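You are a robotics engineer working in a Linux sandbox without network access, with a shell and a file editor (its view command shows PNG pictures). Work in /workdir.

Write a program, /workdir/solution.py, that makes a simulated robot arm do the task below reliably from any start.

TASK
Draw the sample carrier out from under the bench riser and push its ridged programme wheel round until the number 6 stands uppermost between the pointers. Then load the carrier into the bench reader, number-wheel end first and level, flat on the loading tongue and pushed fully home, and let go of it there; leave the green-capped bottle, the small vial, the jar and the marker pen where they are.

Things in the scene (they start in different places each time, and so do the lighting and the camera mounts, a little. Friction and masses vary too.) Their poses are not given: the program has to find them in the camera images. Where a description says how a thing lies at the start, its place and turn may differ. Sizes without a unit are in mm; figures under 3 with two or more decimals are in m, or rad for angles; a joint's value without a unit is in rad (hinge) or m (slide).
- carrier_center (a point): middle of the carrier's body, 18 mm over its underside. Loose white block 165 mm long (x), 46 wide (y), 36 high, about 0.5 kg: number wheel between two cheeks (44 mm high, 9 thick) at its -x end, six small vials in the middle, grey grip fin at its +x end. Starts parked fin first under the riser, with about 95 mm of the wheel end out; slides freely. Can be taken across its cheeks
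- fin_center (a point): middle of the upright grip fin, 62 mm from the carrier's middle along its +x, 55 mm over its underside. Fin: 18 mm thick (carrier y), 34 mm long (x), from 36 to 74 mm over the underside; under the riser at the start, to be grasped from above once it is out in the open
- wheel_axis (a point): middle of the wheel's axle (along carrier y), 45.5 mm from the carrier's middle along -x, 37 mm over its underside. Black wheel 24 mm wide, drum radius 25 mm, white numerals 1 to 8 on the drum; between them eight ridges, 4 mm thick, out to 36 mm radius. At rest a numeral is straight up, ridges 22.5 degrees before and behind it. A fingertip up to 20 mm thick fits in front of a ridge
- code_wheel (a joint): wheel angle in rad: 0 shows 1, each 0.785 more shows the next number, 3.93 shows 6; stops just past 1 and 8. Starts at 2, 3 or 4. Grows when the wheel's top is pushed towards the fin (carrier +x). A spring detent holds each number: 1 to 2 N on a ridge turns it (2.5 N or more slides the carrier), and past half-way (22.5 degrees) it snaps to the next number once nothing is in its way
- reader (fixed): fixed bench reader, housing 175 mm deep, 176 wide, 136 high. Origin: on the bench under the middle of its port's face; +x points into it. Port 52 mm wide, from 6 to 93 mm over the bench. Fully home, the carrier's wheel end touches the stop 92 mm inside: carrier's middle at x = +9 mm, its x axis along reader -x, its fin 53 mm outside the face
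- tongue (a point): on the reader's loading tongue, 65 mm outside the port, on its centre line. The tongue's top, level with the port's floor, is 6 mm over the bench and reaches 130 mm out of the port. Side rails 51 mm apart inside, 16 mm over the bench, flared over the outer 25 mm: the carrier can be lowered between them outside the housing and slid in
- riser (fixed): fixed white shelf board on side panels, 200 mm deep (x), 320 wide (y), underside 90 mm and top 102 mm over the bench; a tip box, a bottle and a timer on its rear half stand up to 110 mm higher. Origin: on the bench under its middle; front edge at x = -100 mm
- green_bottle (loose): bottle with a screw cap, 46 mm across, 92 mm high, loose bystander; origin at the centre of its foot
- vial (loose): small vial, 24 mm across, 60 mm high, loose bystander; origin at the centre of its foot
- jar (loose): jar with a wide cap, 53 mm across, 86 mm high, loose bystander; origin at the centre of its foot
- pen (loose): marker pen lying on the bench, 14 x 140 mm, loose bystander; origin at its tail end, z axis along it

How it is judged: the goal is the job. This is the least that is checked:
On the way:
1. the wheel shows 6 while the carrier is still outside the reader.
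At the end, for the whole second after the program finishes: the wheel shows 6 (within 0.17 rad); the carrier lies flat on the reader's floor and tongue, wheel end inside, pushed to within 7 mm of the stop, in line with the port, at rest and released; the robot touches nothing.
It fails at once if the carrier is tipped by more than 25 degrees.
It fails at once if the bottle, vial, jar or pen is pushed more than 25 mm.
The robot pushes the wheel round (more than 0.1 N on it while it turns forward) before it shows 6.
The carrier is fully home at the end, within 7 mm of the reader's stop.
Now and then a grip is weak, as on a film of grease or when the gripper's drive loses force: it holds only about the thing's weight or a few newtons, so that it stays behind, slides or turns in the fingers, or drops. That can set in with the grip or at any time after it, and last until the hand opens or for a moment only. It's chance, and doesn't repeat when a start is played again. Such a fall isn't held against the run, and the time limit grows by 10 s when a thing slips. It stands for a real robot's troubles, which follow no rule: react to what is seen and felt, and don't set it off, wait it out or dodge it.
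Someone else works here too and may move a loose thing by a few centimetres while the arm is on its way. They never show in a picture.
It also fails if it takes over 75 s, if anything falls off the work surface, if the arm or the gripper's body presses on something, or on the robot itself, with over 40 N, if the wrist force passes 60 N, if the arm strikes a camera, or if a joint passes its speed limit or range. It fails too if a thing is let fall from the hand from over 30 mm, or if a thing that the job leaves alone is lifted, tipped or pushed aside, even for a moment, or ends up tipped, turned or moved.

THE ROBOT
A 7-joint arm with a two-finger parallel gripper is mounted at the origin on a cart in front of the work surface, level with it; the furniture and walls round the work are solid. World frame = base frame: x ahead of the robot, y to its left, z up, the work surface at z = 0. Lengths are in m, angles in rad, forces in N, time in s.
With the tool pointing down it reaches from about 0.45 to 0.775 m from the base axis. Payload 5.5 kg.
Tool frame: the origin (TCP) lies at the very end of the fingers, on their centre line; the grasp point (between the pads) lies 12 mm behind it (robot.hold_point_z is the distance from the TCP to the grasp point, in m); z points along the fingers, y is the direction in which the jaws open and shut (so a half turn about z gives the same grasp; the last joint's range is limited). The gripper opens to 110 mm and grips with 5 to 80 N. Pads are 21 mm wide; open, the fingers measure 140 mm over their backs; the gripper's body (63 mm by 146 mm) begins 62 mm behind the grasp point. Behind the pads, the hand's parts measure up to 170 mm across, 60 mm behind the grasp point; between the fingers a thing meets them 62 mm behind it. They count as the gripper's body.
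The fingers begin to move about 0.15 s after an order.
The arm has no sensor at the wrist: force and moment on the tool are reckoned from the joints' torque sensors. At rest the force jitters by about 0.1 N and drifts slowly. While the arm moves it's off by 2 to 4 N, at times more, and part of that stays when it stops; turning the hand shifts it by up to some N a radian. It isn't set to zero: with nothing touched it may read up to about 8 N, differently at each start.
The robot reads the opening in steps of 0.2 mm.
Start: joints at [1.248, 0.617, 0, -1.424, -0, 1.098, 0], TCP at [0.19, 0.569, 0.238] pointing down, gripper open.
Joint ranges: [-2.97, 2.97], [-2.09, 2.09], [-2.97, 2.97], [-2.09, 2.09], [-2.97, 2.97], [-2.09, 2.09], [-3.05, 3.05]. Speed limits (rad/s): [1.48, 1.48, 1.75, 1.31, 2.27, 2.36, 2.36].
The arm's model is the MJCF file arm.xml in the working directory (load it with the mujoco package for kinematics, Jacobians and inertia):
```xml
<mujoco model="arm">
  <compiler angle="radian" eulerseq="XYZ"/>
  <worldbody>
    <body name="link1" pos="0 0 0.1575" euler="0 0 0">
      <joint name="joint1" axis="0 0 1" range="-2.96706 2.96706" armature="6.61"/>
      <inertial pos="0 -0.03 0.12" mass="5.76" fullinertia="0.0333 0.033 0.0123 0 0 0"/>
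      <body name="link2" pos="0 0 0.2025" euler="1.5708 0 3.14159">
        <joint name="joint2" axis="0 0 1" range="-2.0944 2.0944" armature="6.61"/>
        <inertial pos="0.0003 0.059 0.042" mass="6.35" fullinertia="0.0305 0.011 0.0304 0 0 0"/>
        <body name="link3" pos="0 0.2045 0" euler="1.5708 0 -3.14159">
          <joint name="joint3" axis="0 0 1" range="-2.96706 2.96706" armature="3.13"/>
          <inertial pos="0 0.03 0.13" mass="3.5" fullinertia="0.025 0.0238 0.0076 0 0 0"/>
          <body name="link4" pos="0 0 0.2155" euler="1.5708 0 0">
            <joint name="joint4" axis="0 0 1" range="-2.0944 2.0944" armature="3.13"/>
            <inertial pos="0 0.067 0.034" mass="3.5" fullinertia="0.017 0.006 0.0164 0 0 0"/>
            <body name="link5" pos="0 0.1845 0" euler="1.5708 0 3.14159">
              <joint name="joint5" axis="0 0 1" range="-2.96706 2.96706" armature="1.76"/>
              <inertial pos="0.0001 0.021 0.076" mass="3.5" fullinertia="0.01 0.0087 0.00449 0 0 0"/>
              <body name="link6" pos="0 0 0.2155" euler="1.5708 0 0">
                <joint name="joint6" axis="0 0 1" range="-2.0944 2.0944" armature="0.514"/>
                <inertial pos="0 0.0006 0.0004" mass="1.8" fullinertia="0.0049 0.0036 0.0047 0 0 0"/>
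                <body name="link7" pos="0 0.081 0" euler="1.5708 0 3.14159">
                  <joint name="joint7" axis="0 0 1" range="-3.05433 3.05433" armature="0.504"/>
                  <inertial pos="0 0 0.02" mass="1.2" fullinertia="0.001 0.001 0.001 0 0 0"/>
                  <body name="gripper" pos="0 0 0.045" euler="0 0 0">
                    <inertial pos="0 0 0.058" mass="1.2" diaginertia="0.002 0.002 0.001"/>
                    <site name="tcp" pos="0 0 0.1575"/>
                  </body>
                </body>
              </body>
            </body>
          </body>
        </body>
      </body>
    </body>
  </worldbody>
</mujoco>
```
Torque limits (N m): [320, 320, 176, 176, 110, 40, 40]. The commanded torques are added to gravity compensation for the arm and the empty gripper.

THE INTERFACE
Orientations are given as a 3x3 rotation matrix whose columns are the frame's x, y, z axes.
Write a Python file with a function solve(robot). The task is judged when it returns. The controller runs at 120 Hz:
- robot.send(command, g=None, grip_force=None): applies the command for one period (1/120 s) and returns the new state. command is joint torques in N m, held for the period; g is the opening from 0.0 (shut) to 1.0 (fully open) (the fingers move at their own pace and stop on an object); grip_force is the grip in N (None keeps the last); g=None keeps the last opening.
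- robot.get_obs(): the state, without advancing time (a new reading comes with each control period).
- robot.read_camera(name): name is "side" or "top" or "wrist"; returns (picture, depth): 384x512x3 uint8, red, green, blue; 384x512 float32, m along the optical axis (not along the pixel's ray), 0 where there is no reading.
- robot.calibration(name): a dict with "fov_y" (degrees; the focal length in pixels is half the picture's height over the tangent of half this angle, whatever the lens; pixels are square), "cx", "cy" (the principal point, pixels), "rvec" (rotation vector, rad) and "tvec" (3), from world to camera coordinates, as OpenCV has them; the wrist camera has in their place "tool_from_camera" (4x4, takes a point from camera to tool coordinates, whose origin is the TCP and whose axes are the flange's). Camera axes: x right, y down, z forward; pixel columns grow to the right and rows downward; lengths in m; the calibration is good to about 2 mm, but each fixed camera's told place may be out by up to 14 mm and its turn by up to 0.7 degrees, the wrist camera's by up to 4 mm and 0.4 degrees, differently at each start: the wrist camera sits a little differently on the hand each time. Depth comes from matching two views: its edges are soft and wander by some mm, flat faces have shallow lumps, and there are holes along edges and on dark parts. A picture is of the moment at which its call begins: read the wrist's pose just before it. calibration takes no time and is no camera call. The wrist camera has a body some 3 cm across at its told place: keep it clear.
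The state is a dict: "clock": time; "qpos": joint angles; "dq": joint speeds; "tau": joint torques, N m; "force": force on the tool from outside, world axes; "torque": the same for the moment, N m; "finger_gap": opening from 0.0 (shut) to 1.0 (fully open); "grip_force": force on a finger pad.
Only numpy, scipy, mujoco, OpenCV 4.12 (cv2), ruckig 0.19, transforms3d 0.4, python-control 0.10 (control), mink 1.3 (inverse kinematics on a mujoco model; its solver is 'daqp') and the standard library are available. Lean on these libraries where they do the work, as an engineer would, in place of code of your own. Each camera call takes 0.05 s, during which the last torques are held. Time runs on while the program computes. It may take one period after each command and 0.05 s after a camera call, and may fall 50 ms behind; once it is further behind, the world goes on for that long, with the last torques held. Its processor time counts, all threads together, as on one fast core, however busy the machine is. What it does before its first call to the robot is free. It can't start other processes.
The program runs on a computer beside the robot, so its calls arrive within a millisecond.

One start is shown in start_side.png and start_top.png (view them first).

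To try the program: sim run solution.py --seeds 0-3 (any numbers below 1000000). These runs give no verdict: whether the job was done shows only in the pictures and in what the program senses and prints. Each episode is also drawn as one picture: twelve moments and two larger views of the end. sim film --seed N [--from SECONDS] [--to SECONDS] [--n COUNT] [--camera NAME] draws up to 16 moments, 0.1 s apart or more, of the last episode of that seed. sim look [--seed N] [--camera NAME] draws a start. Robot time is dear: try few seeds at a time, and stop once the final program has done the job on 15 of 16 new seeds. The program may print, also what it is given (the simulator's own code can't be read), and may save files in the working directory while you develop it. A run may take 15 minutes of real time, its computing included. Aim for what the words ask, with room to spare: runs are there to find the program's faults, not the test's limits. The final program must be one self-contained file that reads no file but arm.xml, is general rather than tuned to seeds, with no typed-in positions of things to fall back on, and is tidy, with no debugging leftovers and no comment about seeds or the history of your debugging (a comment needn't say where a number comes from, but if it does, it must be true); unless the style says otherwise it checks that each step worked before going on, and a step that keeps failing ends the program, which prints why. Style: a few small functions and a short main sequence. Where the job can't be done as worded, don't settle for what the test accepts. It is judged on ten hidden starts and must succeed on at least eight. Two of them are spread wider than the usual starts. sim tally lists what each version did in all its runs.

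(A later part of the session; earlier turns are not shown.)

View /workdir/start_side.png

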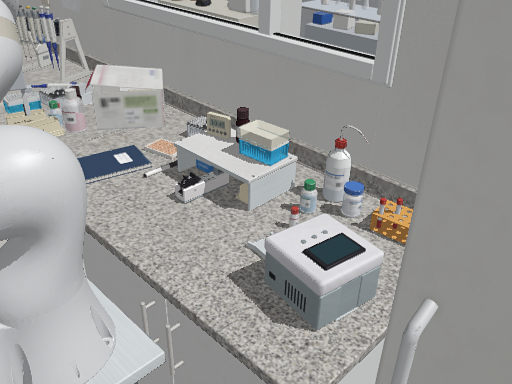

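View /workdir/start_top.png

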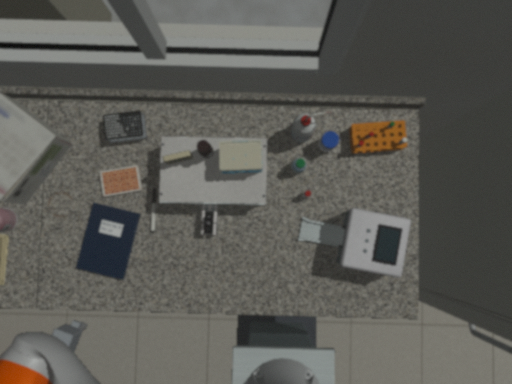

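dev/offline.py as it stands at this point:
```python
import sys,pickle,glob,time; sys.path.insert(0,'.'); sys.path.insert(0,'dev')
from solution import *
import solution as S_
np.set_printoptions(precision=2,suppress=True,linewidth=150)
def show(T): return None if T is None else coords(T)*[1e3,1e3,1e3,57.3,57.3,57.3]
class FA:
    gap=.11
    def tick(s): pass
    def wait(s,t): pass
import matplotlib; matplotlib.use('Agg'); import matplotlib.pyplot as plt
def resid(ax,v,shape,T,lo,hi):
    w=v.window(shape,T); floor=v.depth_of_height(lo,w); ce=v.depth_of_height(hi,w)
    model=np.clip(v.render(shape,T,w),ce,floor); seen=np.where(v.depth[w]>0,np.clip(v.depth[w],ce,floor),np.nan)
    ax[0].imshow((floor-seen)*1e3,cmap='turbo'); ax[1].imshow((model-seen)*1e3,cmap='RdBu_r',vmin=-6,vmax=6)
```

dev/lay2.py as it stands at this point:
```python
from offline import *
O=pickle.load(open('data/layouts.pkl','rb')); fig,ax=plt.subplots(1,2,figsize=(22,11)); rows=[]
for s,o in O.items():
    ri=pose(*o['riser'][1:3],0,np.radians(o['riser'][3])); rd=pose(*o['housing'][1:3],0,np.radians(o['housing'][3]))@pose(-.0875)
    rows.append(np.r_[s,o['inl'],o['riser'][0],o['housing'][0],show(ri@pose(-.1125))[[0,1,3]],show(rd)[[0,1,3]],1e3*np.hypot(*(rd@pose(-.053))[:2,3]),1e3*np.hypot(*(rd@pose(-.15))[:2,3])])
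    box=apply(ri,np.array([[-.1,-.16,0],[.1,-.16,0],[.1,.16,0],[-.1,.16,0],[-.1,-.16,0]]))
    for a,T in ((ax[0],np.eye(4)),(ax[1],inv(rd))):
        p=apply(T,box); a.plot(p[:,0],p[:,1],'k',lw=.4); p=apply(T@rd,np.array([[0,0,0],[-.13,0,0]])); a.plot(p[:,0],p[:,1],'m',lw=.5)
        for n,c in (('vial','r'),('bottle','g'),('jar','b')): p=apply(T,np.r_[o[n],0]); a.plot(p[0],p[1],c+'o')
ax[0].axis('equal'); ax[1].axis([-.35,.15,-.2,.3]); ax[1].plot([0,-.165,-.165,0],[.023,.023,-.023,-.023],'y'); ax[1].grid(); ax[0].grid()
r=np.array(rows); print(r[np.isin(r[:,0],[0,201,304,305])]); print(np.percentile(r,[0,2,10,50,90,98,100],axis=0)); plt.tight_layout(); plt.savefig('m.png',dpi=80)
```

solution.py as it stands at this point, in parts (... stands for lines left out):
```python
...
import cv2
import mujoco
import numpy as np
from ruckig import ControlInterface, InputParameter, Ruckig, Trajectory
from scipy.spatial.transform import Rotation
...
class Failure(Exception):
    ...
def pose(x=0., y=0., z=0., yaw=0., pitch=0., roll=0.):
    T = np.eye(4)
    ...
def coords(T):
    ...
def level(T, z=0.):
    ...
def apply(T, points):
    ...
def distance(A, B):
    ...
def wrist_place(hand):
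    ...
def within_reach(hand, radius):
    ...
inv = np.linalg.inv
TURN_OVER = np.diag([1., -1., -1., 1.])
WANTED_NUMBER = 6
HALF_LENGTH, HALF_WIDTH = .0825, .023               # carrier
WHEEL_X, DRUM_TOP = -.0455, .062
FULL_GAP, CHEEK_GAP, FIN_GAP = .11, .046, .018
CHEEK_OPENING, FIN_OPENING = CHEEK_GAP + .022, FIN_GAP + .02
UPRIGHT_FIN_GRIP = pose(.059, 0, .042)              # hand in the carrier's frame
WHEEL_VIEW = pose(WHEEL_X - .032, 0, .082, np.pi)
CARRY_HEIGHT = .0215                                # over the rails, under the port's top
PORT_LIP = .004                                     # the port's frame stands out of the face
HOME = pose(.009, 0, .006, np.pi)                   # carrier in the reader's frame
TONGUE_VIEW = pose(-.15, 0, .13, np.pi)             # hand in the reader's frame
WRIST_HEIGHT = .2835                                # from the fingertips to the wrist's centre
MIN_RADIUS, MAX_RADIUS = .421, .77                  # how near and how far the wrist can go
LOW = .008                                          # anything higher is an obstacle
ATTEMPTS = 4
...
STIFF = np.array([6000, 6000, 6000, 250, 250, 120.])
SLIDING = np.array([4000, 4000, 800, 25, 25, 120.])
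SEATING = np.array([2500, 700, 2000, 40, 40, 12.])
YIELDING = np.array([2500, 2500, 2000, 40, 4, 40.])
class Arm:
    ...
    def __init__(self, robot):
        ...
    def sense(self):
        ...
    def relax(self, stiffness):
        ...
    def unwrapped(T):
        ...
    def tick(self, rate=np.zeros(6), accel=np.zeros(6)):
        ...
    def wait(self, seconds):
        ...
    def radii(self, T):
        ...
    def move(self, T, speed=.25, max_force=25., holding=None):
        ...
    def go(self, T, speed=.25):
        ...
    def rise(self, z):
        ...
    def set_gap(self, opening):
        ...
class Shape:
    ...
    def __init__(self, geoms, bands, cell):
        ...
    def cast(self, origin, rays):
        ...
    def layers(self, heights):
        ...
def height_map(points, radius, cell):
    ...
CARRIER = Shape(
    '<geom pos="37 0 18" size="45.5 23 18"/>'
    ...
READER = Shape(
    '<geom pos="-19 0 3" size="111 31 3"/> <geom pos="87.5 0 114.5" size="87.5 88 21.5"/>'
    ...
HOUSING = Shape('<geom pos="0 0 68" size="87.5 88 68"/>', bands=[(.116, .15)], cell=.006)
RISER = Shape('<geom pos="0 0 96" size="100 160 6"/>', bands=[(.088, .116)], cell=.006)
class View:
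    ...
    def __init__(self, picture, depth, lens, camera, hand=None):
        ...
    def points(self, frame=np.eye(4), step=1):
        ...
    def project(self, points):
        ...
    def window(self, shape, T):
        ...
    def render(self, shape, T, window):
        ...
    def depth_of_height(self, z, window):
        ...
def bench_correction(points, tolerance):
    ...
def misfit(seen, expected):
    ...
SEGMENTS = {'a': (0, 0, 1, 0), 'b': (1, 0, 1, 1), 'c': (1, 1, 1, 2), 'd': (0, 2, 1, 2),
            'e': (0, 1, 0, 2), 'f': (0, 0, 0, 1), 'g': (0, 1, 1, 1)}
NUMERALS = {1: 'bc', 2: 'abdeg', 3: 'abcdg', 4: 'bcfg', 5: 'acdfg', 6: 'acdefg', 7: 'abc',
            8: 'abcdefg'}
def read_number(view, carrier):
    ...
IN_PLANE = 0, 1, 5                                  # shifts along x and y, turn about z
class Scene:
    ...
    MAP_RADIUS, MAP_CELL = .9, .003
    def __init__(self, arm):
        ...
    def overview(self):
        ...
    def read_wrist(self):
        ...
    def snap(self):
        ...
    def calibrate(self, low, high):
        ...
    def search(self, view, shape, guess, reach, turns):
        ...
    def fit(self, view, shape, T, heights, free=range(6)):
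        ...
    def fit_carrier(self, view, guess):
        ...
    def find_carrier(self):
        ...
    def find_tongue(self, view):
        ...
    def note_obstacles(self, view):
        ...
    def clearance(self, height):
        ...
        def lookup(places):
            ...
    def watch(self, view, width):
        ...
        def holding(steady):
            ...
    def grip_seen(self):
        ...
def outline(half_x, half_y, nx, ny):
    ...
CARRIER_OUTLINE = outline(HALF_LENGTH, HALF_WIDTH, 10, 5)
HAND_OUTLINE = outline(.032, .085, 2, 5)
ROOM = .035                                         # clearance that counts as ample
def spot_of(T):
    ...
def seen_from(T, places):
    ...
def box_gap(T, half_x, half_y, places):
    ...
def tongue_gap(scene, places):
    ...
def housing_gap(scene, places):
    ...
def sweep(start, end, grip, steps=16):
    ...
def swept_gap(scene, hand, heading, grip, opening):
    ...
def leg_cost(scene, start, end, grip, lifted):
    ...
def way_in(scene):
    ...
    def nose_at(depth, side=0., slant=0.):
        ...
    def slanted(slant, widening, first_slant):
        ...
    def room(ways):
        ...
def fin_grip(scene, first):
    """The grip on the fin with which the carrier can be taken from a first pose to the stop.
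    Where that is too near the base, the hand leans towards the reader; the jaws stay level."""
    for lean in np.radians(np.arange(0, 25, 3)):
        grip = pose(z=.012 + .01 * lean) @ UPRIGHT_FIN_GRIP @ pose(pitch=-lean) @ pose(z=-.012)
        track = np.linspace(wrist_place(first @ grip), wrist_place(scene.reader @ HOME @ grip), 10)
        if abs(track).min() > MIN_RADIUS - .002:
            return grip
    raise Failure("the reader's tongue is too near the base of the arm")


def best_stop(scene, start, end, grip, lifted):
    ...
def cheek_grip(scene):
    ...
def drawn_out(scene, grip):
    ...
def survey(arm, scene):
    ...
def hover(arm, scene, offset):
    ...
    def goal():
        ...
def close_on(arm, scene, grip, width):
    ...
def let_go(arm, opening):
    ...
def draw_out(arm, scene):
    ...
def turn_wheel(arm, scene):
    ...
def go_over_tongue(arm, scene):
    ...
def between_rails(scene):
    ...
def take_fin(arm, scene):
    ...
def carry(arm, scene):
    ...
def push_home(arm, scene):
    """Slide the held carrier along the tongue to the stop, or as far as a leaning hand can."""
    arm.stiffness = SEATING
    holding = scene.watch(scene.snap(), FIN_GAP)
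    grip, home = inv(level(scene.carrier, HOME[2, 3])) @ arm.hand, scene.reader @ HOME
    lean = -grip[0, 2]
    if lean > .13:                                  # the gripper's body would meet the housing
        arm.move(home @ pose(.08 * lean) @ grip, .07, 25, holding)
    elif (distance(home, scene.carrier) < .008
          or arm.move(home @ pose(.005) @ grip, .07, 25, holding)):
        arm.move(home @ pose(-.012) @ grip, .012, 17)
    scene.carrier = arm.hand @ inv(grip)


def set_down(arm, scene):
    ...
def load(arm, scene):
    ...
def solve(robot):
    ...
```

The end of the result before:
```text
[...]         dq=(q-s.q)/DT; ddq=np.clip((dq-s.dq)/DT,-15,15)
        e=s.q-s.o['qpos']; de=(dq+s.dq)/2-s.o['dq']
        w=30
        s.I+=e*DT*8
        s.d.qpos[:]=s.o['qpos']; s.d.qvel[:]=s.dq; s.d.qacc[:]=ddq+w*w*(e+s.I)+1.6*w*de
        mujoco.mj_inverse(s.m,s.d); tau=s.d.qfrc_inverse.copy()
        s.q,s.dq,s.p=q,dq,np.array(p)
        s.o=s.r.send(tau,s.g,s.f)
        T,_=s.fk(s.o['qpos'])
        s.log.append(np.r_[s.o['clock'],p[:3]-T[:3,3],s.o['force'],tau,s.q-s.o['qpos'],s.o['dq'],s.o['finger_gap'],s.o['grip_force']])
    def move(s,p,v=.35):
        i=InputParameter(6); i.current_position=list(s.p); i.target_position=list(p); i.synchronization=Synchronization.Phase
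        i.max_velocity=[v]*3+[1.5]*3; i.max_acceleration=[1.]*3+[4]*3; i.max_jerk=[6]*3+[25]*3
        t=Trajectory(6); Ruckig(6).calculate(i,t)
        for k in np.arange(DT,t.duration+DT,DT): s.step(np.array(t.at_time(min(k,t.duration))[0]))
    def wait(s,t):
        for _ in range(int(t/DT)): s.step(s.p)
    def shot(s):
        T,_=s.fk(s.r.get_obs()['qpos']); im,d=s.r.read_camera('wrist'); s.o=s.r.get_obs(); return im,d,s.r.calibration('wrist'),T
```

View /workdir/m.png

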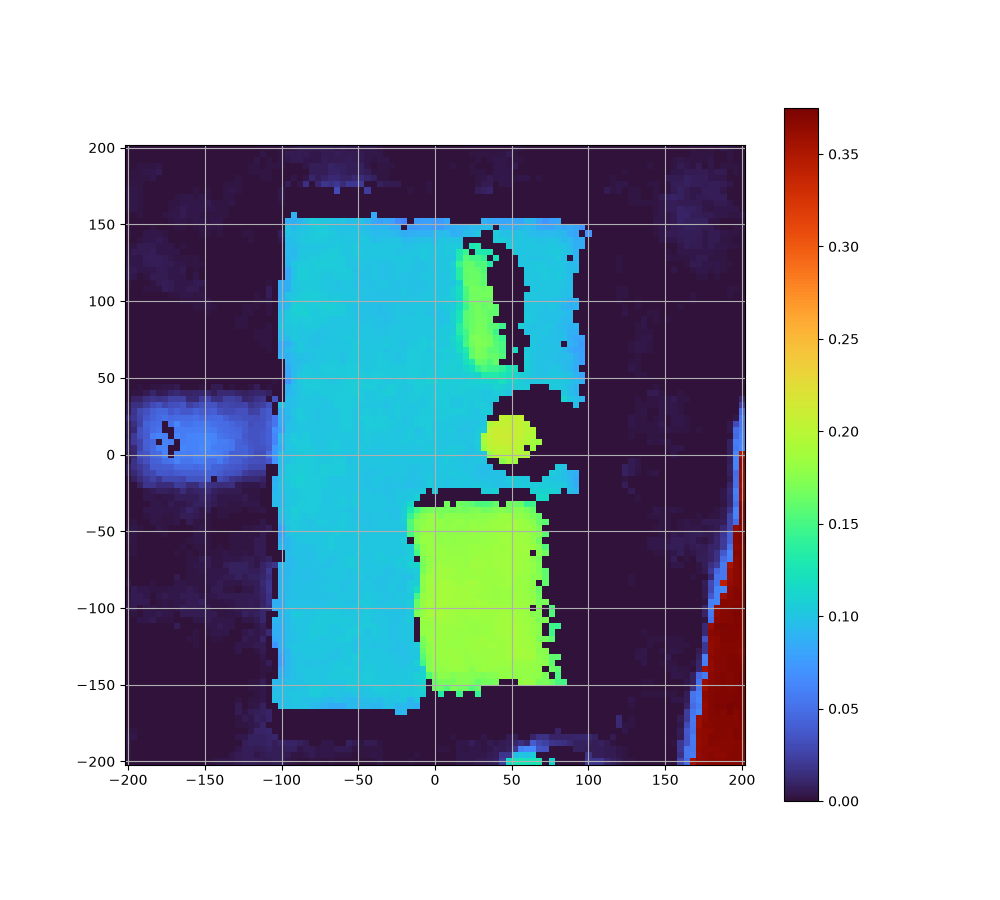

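```bash
cd /workdir && cat > dev/dry.py <<'E'
"""Dry run of the real step code: arm dynamics, perfect perception, geometric clearances (no contacts)."""
from offline import *
import io,contextlib,multiprocessing as mp
def layouts():
    O=pickle.load(open('data/layouts.pkl','rb')); out={}
    for s,o in O.items():
        c=coords(pose(*o['housing'][1:3],0,np.radians(o['housing'][3]))@pose(-.0875))
        out[s]=dict(reader=pose(c[0]-.0055,c[1]-.0085,0,c[3]-np.radians(3.3)),riser=pose(o['riser'][1]-.012,o['riser'][2]-.006,0,np.radians(o['riser'][3]-1)),**{k:np.array(o[k])-[.008,.007] for k in ('vial','bottle','jar')})
    return out
def rect(T,x0,x1,y0,y1): return apply(T,np.array([[x,y,0] for x in np.linspace(x0,x1,30) for y in np.linspace(y0,y1,30)]))[:,:2]
def synth(s,w=1.25):
    r=np.random.default_rng(s); U=lambda a:r.uniform(-a,a)*w
    while 1:
        L=dict(reader=pose(.505+U(.11),-.155+U(.075),0,np.radians(-91+U(10))),riser=pose(.58+U(.08),.19+U(.09),0,np.radians(U(22)))@pose(.1125),vial=np.array([.65+U(.055),-.05+U(.055)]),bottle=np.array([.71+U(.05),-.09+U(.05)]),jar=np.array([.78+U(.05),-.14+U(.04)]))
        if np.hypot(*(L['reader']@pose(-.056))[:2,3])<.423 or np.hypot(*(L['riser']@pose(-.16))[:2,3])<.47: continue
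        A=np.r_[rect(L['reader'],-.13,0,-.035,.035),rect(L['reader'],0,.175,-.088,.088)]; B=np.r_[rect(L['riser'],-.1,.1,-.16,.16),rect(L['riser'],-.195,-.1,-.023,.023)]
        from scipy.spatial.distance import cdist
        if cdist(A,B).min()<.032: continue
        P=np.array([L[k] for k in ('vial','bottle','jar')]); rad=np.array([.012,.023,.027])
        if (cdist(P,np.r_[A,B]).min(1)-rad<.028).any(): continue
        return L
def box(name,T,c,h):
    T=T@pose(*c); q=Rotation.from_matrix(T[:3,:3]).as_quat(scalar_first=True)
    return f'<geom name="{name}" type="box" pos="{" ".join(map(str,T[:3,3]))}" quat="{" ".join(map(str,q))}" size="{" ".join(map(str,h))}"/>'
def world(L):
    rd,ri=L['reader'],L['riser']; I=np.eye(4)
    g=box('riser',ri,(0,0,.096),(.1,.16,.006))+''.join(box(f'riser{s}',ri,(0,s*.155,.045),(.1,.005,.045)) for s in (-1,1))+box('tipbox',ri,(.035,-.09,.143),(.045,.063,.042))+box('top',ri,(.05,.01,.157),(.022,.022,.055))+box('top2',ri,(.03,.095,.135),(.015,.04,.033))
    g+=box('housing',rd,(.0875,0,.1145),(.0875,.088,.0215))+''.join(box(f'housing{s}',rd,(.0875,s*.057,.047),(.0875,.031,.047))+box(f'lip{s}',rd,(-.002,s*.03,.047),(.002,.004,.047))+box(f'rail{s}',rd,(-.065,s*.0285,.008),(.065,.003,.008)) for s in (-1,1))
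    for k,r,h in (('vial',.012,.06),('bottle',.023,.092),('jar',.0265,.086)): g+=f'<geom name="{k}" type="cylinder" pos="{L[k][0]} {L[k][1]} {h/2}" size="{r} {h/2}"/>'
    n=g.count('<geom')
    mv='<body mocap="true">'+box('body',I,(0,0,.115),(.032,.073,.041))+box('body2',I,(0,0,.08),(.015,.085,.008))+box('cam',I,(-.07,0,.14),(.015,.015,.015))+'<geom name="flange" type="cylinder" pos="0 0 .22" size=".055 .06"/></body>'
    mv+=''.join('<body mocap="true">'+box(f'finger{s}',I,(0,s*.0075,.037),(.0105,.0075,.037))+'</body>' for s in (-1,1))
    mv+='<body mocap="true">'+box('carrier',I,(0,0,.022),(.0825,.023,.022))+box('carrier2',I,(.062,0,.055),(.017,.009,.019))+'</body>'
    m=mujoco.MjModel.from_xml_string(f'<mujoco><worldbody>{g}{mv}</worldbody></mujoco>'); return m,mujoco.MjData(m),n
class Robot:
    def __init__(s,L):
        s.L=L; s.m=mujoco.MjModel.from_xml_path('arm.xml'); s.m.opt.gravity[:]=0; s.m.opt.timestep=1/240; s.m.jnt_limited[:]=0; s.d=mujoco.MjData(s.m); s.d.qpos[:]=[1.248,.617,0,-1.424,0,1.098,0]; mujoco.mj_forward(s.m,s.d)
        s.gap=.11; s.carrier=L['riser']@pose(-.1125); s.held=None; s.w=world(L); s.clear={}; s.k=0; s.vel=0; s.q4=0; s.q7=0; s.trace=[]; s.moved=False
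    def hand(s):
        H=np.eye(4); H[:3,:3]=s.d.site_xmat[0].reshape(3,3)@TURN_OVER[:3,:3]; H[:3,3]=s.d.site_xpos[0]; return H
    def get_obs(s): return dict(clock=s.d.time,qpos=s.d.qpos.copy(),dq=s.d.qvel.copy(),finger_gap=s.gap/.11,grip_force=70.)
    def calibration(s,n): return {'tool_from_camera':np.eye(4)}
    def send(s,tau,g,f):
        s.d.qfrc_applied[:]=tau; mujoco.mj_step(s.m,s.d,2); mujoco.mj_kinematics(s.m,s.d); H=s.hand(); x,y,z=(inv(s.carrier)@H)[:3,3]
        width=(.046 if z<.03 else .018 if x>.04 and z<.06 else 0) if abs(y)<.01 and abs(x)<.09 else 0
        s.gap=max(s.gap+np.clip(g*.11-s.gap,-.002,.002),width)
        if g==0 and width and s.gap<=width:
            if s.held is None: s.held=inv(H)@s.carrier
            s.carrier=H@s.held; o=(inv(s.L['reader']@HOME)@s.carrier)[:3,3]
            if o[0]<0 and abs(o[1])<.004: s.carrier=s.carrier@pose(-o[0]); H=s.carrier@inv(s.held)
        else: s.held=None
        s.vel=max(s.vel,(abs(s.d.qvel)/[1.48,1.48,1.75,1.31,2.27,2.36,2.36]).max()); s.q4=max(s.q4,abs(s.d.qpos[3])); s.q7=max(s.q7,abs(s.d.qpos[6])); s.k+=1
        if s.k%5==0:
            m,d,n=s.w
            for i,T in enumerate((H,H@pose(y=-s.gap/2),H@pose(y=s.gap/2),s.carrier)): d.mocap_pos[i]=T[:3,3]; mujoco.mju_mat2Quat(d.mocap_quat[i],T[:3,:3].ravel().copy())
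            mujoco.mj_kinematics(m,d); s.trace.append(s.carrier)
            for a in range(n,m.ngeom):
                for b in range(n):
                    dist=mujoco.mj_geomDistance(m,d,a,b,.03,None)
                    if dist<.03 and dist!=0:
                        key=(m.geom(a).name.rstrip('-12'),m.geom(b).name.rstrip('-12'))
                        if dist<s.clear.get(key,(1,))[0]: s.clear[key]=(dist,s.d.time)
class Sc(Scene):
    def overview(s): L=s.arm.robot.L; return L['riser'],L['reader']@pose(.0875)
    def snap(s): s.arm.wait(.13); return None
    def calibrate(s,*a): pass
    def search(s,v,shape,g,*a): return g,0
    def find_tongue(s,v): s.reader=s.arm.robot.L['reader']
    def find_carrier(s):
        s.arm.wait(.25); s.carrier=s.arm.robot.carrier.copy(); L=s.arm.robot.L
        if not s.heights.any():
            ax=np.arange(-300,301)*.003; P=np.dstack([*np.meshgrid(ax,ax),np.zeros((601,601))]); Q=apply(inv(L['riser']),P)
            for cx,cy,hx,hy,z in ((0,0,.1,.16,.102),(.035,-.09,.045,.063,.185),(.05,.01,.022,.022,.212)): s.heights[(abs(Q[...,0]-cx)<hx+.0015)&(abs(Q[...,1]-cy)<hy+.0015)]=z
            for k,r,h in (('vial',.012,.06),('bottle',.023,.092),('jar',.0265,.086)): s.heights[np.hypot(P[...,0]-L[k][0],P[...,1]-L[k][1])<r+.0015]=h
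    def note_obstacles(s,v): pass
    def watch(s,*a): return lambda steady:True
    def grip_seen(s): s.arm.wait(.25); s.carrier=s.arm.robot.carrier.copy(); return inv(s.carrier)@s.arm.hand,s.watch()
S_.Scene=Sc
LAY=layouts()
def one(s):
    L=LAY[s] if s in LAY else synth(s); r=Robot(L); it=iter([2,3,4,5,6]); S_.read_number=lambda *a:next(it); o=io.StringIO()
    with contextlib.redirect_stdout(o): solve(r)
    lines=[l for l in o.getvalue().split('\n') if l and 'shows' not in l and ' 0.0 mm' not in l and ' 0.1 mm' not in l]
    lim=lambda k:-.0005 if k[1] in('lip','housing','rail') and k[0]=='carrier' else .003 if k[1]=='rail' else .005
    bad={'-'.join(k):(round(v[0]*1e3,1),round(v[1],1)) for k,v in r.clear.items() if v[0]<lim(k)}
    flag=lines!=['Done.'] or bad or r.vel>.85 or r.q4>2.08 or r.q7>3.0
    return s,lines[-1]=='Done.',flag,f'{s} t={r.d.time:.0f} v={r.vel:.2f} q4={r.q4:.3f} q7={r.q7:.2f} {lines} {bad}',L,r.trace
if __name__=='__main__':
    seeds=eval(sys.argv[1]); 
    with mp.Pool() as p: R=p.map(one,seeds,1)
    for r in R:
        if r[2]: print(r[3])
    print('done',sum(r[1] for r in R),'of',len(R))
    F=[r for r in R if not r[1] or len(R)<=12][:12]
    if F:
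        fig,axs=plt.subplots((len(F)+3)//4,4,figsize=(22,5*((len(F)+3)//4)),squeeze=False)
        for r,ax in zip(F,axs.ravel()):
            L=r[4]
            def dr(T,x0,x1,y,c,lw=1): p=apply(T,np.array([[x0,-y,0],[x1,-y,0],[x1,y,0],[x0,y,0],[x0,-y,0]])); ax.plot(p[:,1],p[:,0],c,lw=lw)
            dr(L['riser'],-.1,.1,.16,'k'); dr(L['riser']@pose(y=-.09),-.01,.08,.063,'k'); dr(L['reader'],0,.175,.088,'m'); dr(L['reader'],-.13,0,.032,'m')
            for T in r[5][::12]: dr(T,-.0825,.0825,.023,'c',.4)
            for k,rad in (('vial',.012),('bottle',.023),('jar',.0265)): ax.add_patch(plt.Circle(L[k][::-1],rad,color='r'))
            ax.add_patch(plt.Circle((0,0),.421,fill=False,color='y')); ax.set_aspect(1); ax.axis([.42,-.3,.28,.82]); ax.set_title(r[3][:70],fontsize=9)
        plt.tight_layout(); plt.savefig('m.png',dpi=85)
E
nproc; export OMP_NUM_THREADS=1 OPENBLAS_NUM_THREADS=1; time python dev/dry.py "[0,201,304,305,1081,1072,1004,1026]"
```

```text
4
1081 t=47 v=0.82 q4=2.066 q7=1.58 ['The carrier is 28.7 mm short of the stop.', 'Done.'] {'cam-housing': (2.7, 37.4), 'body-housing': (2.0, 44.2)}
1072 t=47 v=0.81 q4=2.067 q7=1.73 ['The carrier is 24.8 mm short of the stop.', 'Done.'] {'body-housing': (2.0, 45.0)}
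1004 t=47 v=0.78 q4=2.071 q7=1.58 ['The carrier is 20.8 mm short of the stop.', 'Done.'] {}
1026 t=41 v=0.62 q4=2.066 q7=2.15 ['Done.'] {'body-housing': (-26.2, 37.3)}
done 8 of 8

real	0m6.299s
user	0m14.868s
sys	0m0.363s
```

```bash
cd /workdir && python - <<'E'
exec(open('dev/ed.py').read())
rep('''    for lean in np.radians(np.arange(0, 25, 3)):
        grip = pose(z=.012 + .01 * lean) @''','''    for lean in np.radians(np.arange(0, 23, 2)):
        # The grip also moves up the fin, which keeps the camera over the housing.
        grip = pose(z=.012 + .03 * lean) @''')
rep("if lean > .13:      ","if lean > .09:      ")
save()
s=open('dev/dry.py').read()
rep("if o[0]<0 and abs(o[1])<.004: s.carrier=s.carrier@pose(-o[0]); H=s.carrier@inv(s.held)\n        else: s.held=None","if o[0]<0 and abs(o[1])<.004: s.carrier=s.carrier@pose(-o[0]); s.back=-o[0]\n        else: s.held=None\n        if getattr(s,'back',0): H=s.L['reader']@pose(-s.back)@inv(s.L['reader'])@H")
rep("if dist<.03 and dist!=0:","if dist<0 and min(abs(mujoco.mj_geomDistance(m,d,b,a,.03,None)-dist),1)>.002: continue\n                    if dist<.03 and dist!=0:")
open('dev/dry.py','w').write(s)
E
export OMP_NUM_THREADS=1 OPENBLAS_NUM_THREADS=1; time python dev/dry.py "list(LAY)"
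```

```text
1004 t=47 v=0.75 q4=2.071 q7=1.62 ['The carrier is 19.4 mm short of the stop.', 'Done.'] {}
1010 t=48 v=0.64 q4=2.064 q7=2.51 ['The carrier is not out yet; taking it again.', 'Done.'] {}
1017 t=6 v=0.64 q4=1.998 q7=0.61 ["Stopped: something stands too close to the reader's tongue"] {}
1025 t=43 v=0.71 q4=1.982 q7=1.81 ['Done.'] {'carrier-rail': (-2.5, 38.8)}
1026 t=41 v=0.62 q4=2.066 q7=2.15 ['Done.'] {'body-housing': (-26.2, 37.3)}
1028 t=48 v=0.61 q4=2.064 q7=2.05 ['The carrier is not out yet; taking it again.', 'Done.'] {}
1031 t=46 v=0.75 q4=2.064 q7=1.73 ['The carrier is not out yet; taking it again.', 'Done.'] {'body-housing': (1.5, 25.7)}
1043 t=47 v=0.75 q4=2.064 q7=1.95 ['The carrier is not out yet; taking it again.', 'Done.'] {'body-housing': (1.5, 21.0)}
1051 t=41 v=0.74 q4=2.010 q7=1.74 ['Done.'] {'body-housing': (-18.0, 38.9)}
1055 t=41 v=0.74 q4=2.009 q7=1.76 ['Done.'] {'body-housing': (-29.0, 17.6)}
1059 t=45 v=0.71 q4=2.064 q7=1.74 ['The carrier is not out yet; taking it again.', 'Done.'] {}
1070 t=48 v=0.63 q4=2.064 q7=2.19 ['The carrier is not out yet; taking it again.', 'Done.'] {}
1071 t=45 v=0.73 q4=2.064 q7=1.86 ['The carrier is not out yet; taking it again.', 'Done.'] {'body-housing': (1.9, 26.1)}
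1072 t=47 v=0.81 q4=2.068 q7=1.73 ['The carrier is 24.8 mm short of the stop.', 'Done.'] {}
1075 t=46 v=0.66 q4=2.064 q7=1.74 ['The carrier is not out yet; taking it again.', 'Done.'] {}
1081 t=48 v=0.81 q4=2.069 q7=1.42 ['The carrier is 27.4 mm short of the stop.', 'Done.'] {}
1088 t=47 v=0.64 q4=2.064 q7=2.06 ['The carrier is not out yet; taking it again.', 'Done.'] {}
1100 t=7 v=0.61 q4=1.946 q7=0.89 ["Stopped: something stands too close to the reader's tongue"] {}
1102 t=40 v=0.67 q4=1.967 q7=1.84 ['Done.'] {'carrier-rail': (-2.5, 35.5)}
1108 t=43 v=0.63 q4=2.005 q7=1.73 ['Done.'] {'carrier-rail': (-2.5, 36.8)}
done 118 of 120

real	0m59.052s
user	3m21.947s
sys	0m1.036s
```

```bash
cd /workdir && python - <<'E'
exec(open('dev/ed.py').read())
s=open('dev/dry.py').read()
between("                    dist=mujoco.mj_geomDistance","                        key=","""                    if np.linalg.norm(d.geom_xpos[a]-d.geom_xpos[b])>m.geom_rbound[a]+m.geom_rbound[b]+.02: continue
                    if sdf(m,d,b,d.geom_xpos[a][None])[0]>m.geom_rbound[a]+.015: continue
                    dist=sdf(m,d,b,pts(m,a)@d.geom_xmat[a].reshape(3,3).T+d.geom_xpos[a]).min()
                    if dist<.03:
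""")
rep("class Robot:","""PTS={}
def pts(m,a):
    k=m.geom(a).name
    if k not in PTS:
        h=m.geom_size[a].copy()
        if m.geom_type[a]==5: t=np.arange(40)*np.pi/20; PTS[k]=np.array([[h[0]*np.cos(u),h[0]*np.sin(u),z] for u in t for z in (-h[1],0)])
        else:
            P=np.stack(np.meshgrid(*[np.linspace(-x,x,int(x/.003)+2) for x in h]),-1).reshape(-1,3); PTS[k]=P[(abs(abs(P)-h)<1e-9).sum(1)>=(2 if len(P)>3000 else 1)]
    return PTS[k]
def sdf(m,d,b,P):
    Q=abs((P-d.geom_xpos[b])@d.geom_xmat[b].reshape(3,3)); h=m.geom_size[b]
    Q=np.c_[np.hypot(Q[:,0],Q[:,1])-h[0],Q[:,2]-h[1]] if m.geom_type[b]==5 else Q-h
    return np.linalg.norm(np.maximum(Q,0),axis=1)+np.minimum(Q.max(1),0)
class Robot:""")
open('dev/dry.py','w').write(s)
E
export OMP_NUM_THREADS=1 OPENBLAS_NUM_THREADS=1; time python dev/dry.py "[1017,1100,1025,1026,1031,1043,1051,1055,1071,1081,305,304]"
```

View /workdir/m.png

```text
1017 t=6 v=0.64 q4=1.998 q7=0.61 ["Stopped: something stands too close to the reader's tongue"] {}
1100 t=7 v=0.61 q4=1.946 q7=0.89 ["Stopped: something stands too close to the reader's tongue"] {}
1031 t=46 v=0.75 q4=2.064 q7=1.73 ['The carrier is not out yet; taking it again.', 'Done.'] {'body-housing': (np.float64(1.5), 25.7)}
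1043 t=47 v=0.75 q4=2.064 q7=1.95 ['The carrier is not out yet; taking it again.', 'Done.'] {'body-housing': (np.float64(1.5), 21.0)}
1051 t=41 v=0.74 q4=2.010 q7=1.74 ['Done.'] {'body-housing': (np.float64(1.5), 20.1)}
1071 t=45 v=0.73 q4=2.064 q7=1.86 ['The carrier is not out yet; taking it again.', 'Done.'] {'body-housing': (np.float64(2.2), 26.1)}
1081 t=48 v=0.81 q4=2.069 q7=1.42 ['The carrier is 27.4 mm short of the stop.', 'Done.'] {}
done 10 of 12

real	0m16.686s
user	0m41.969s
sys	0m0.427s
```

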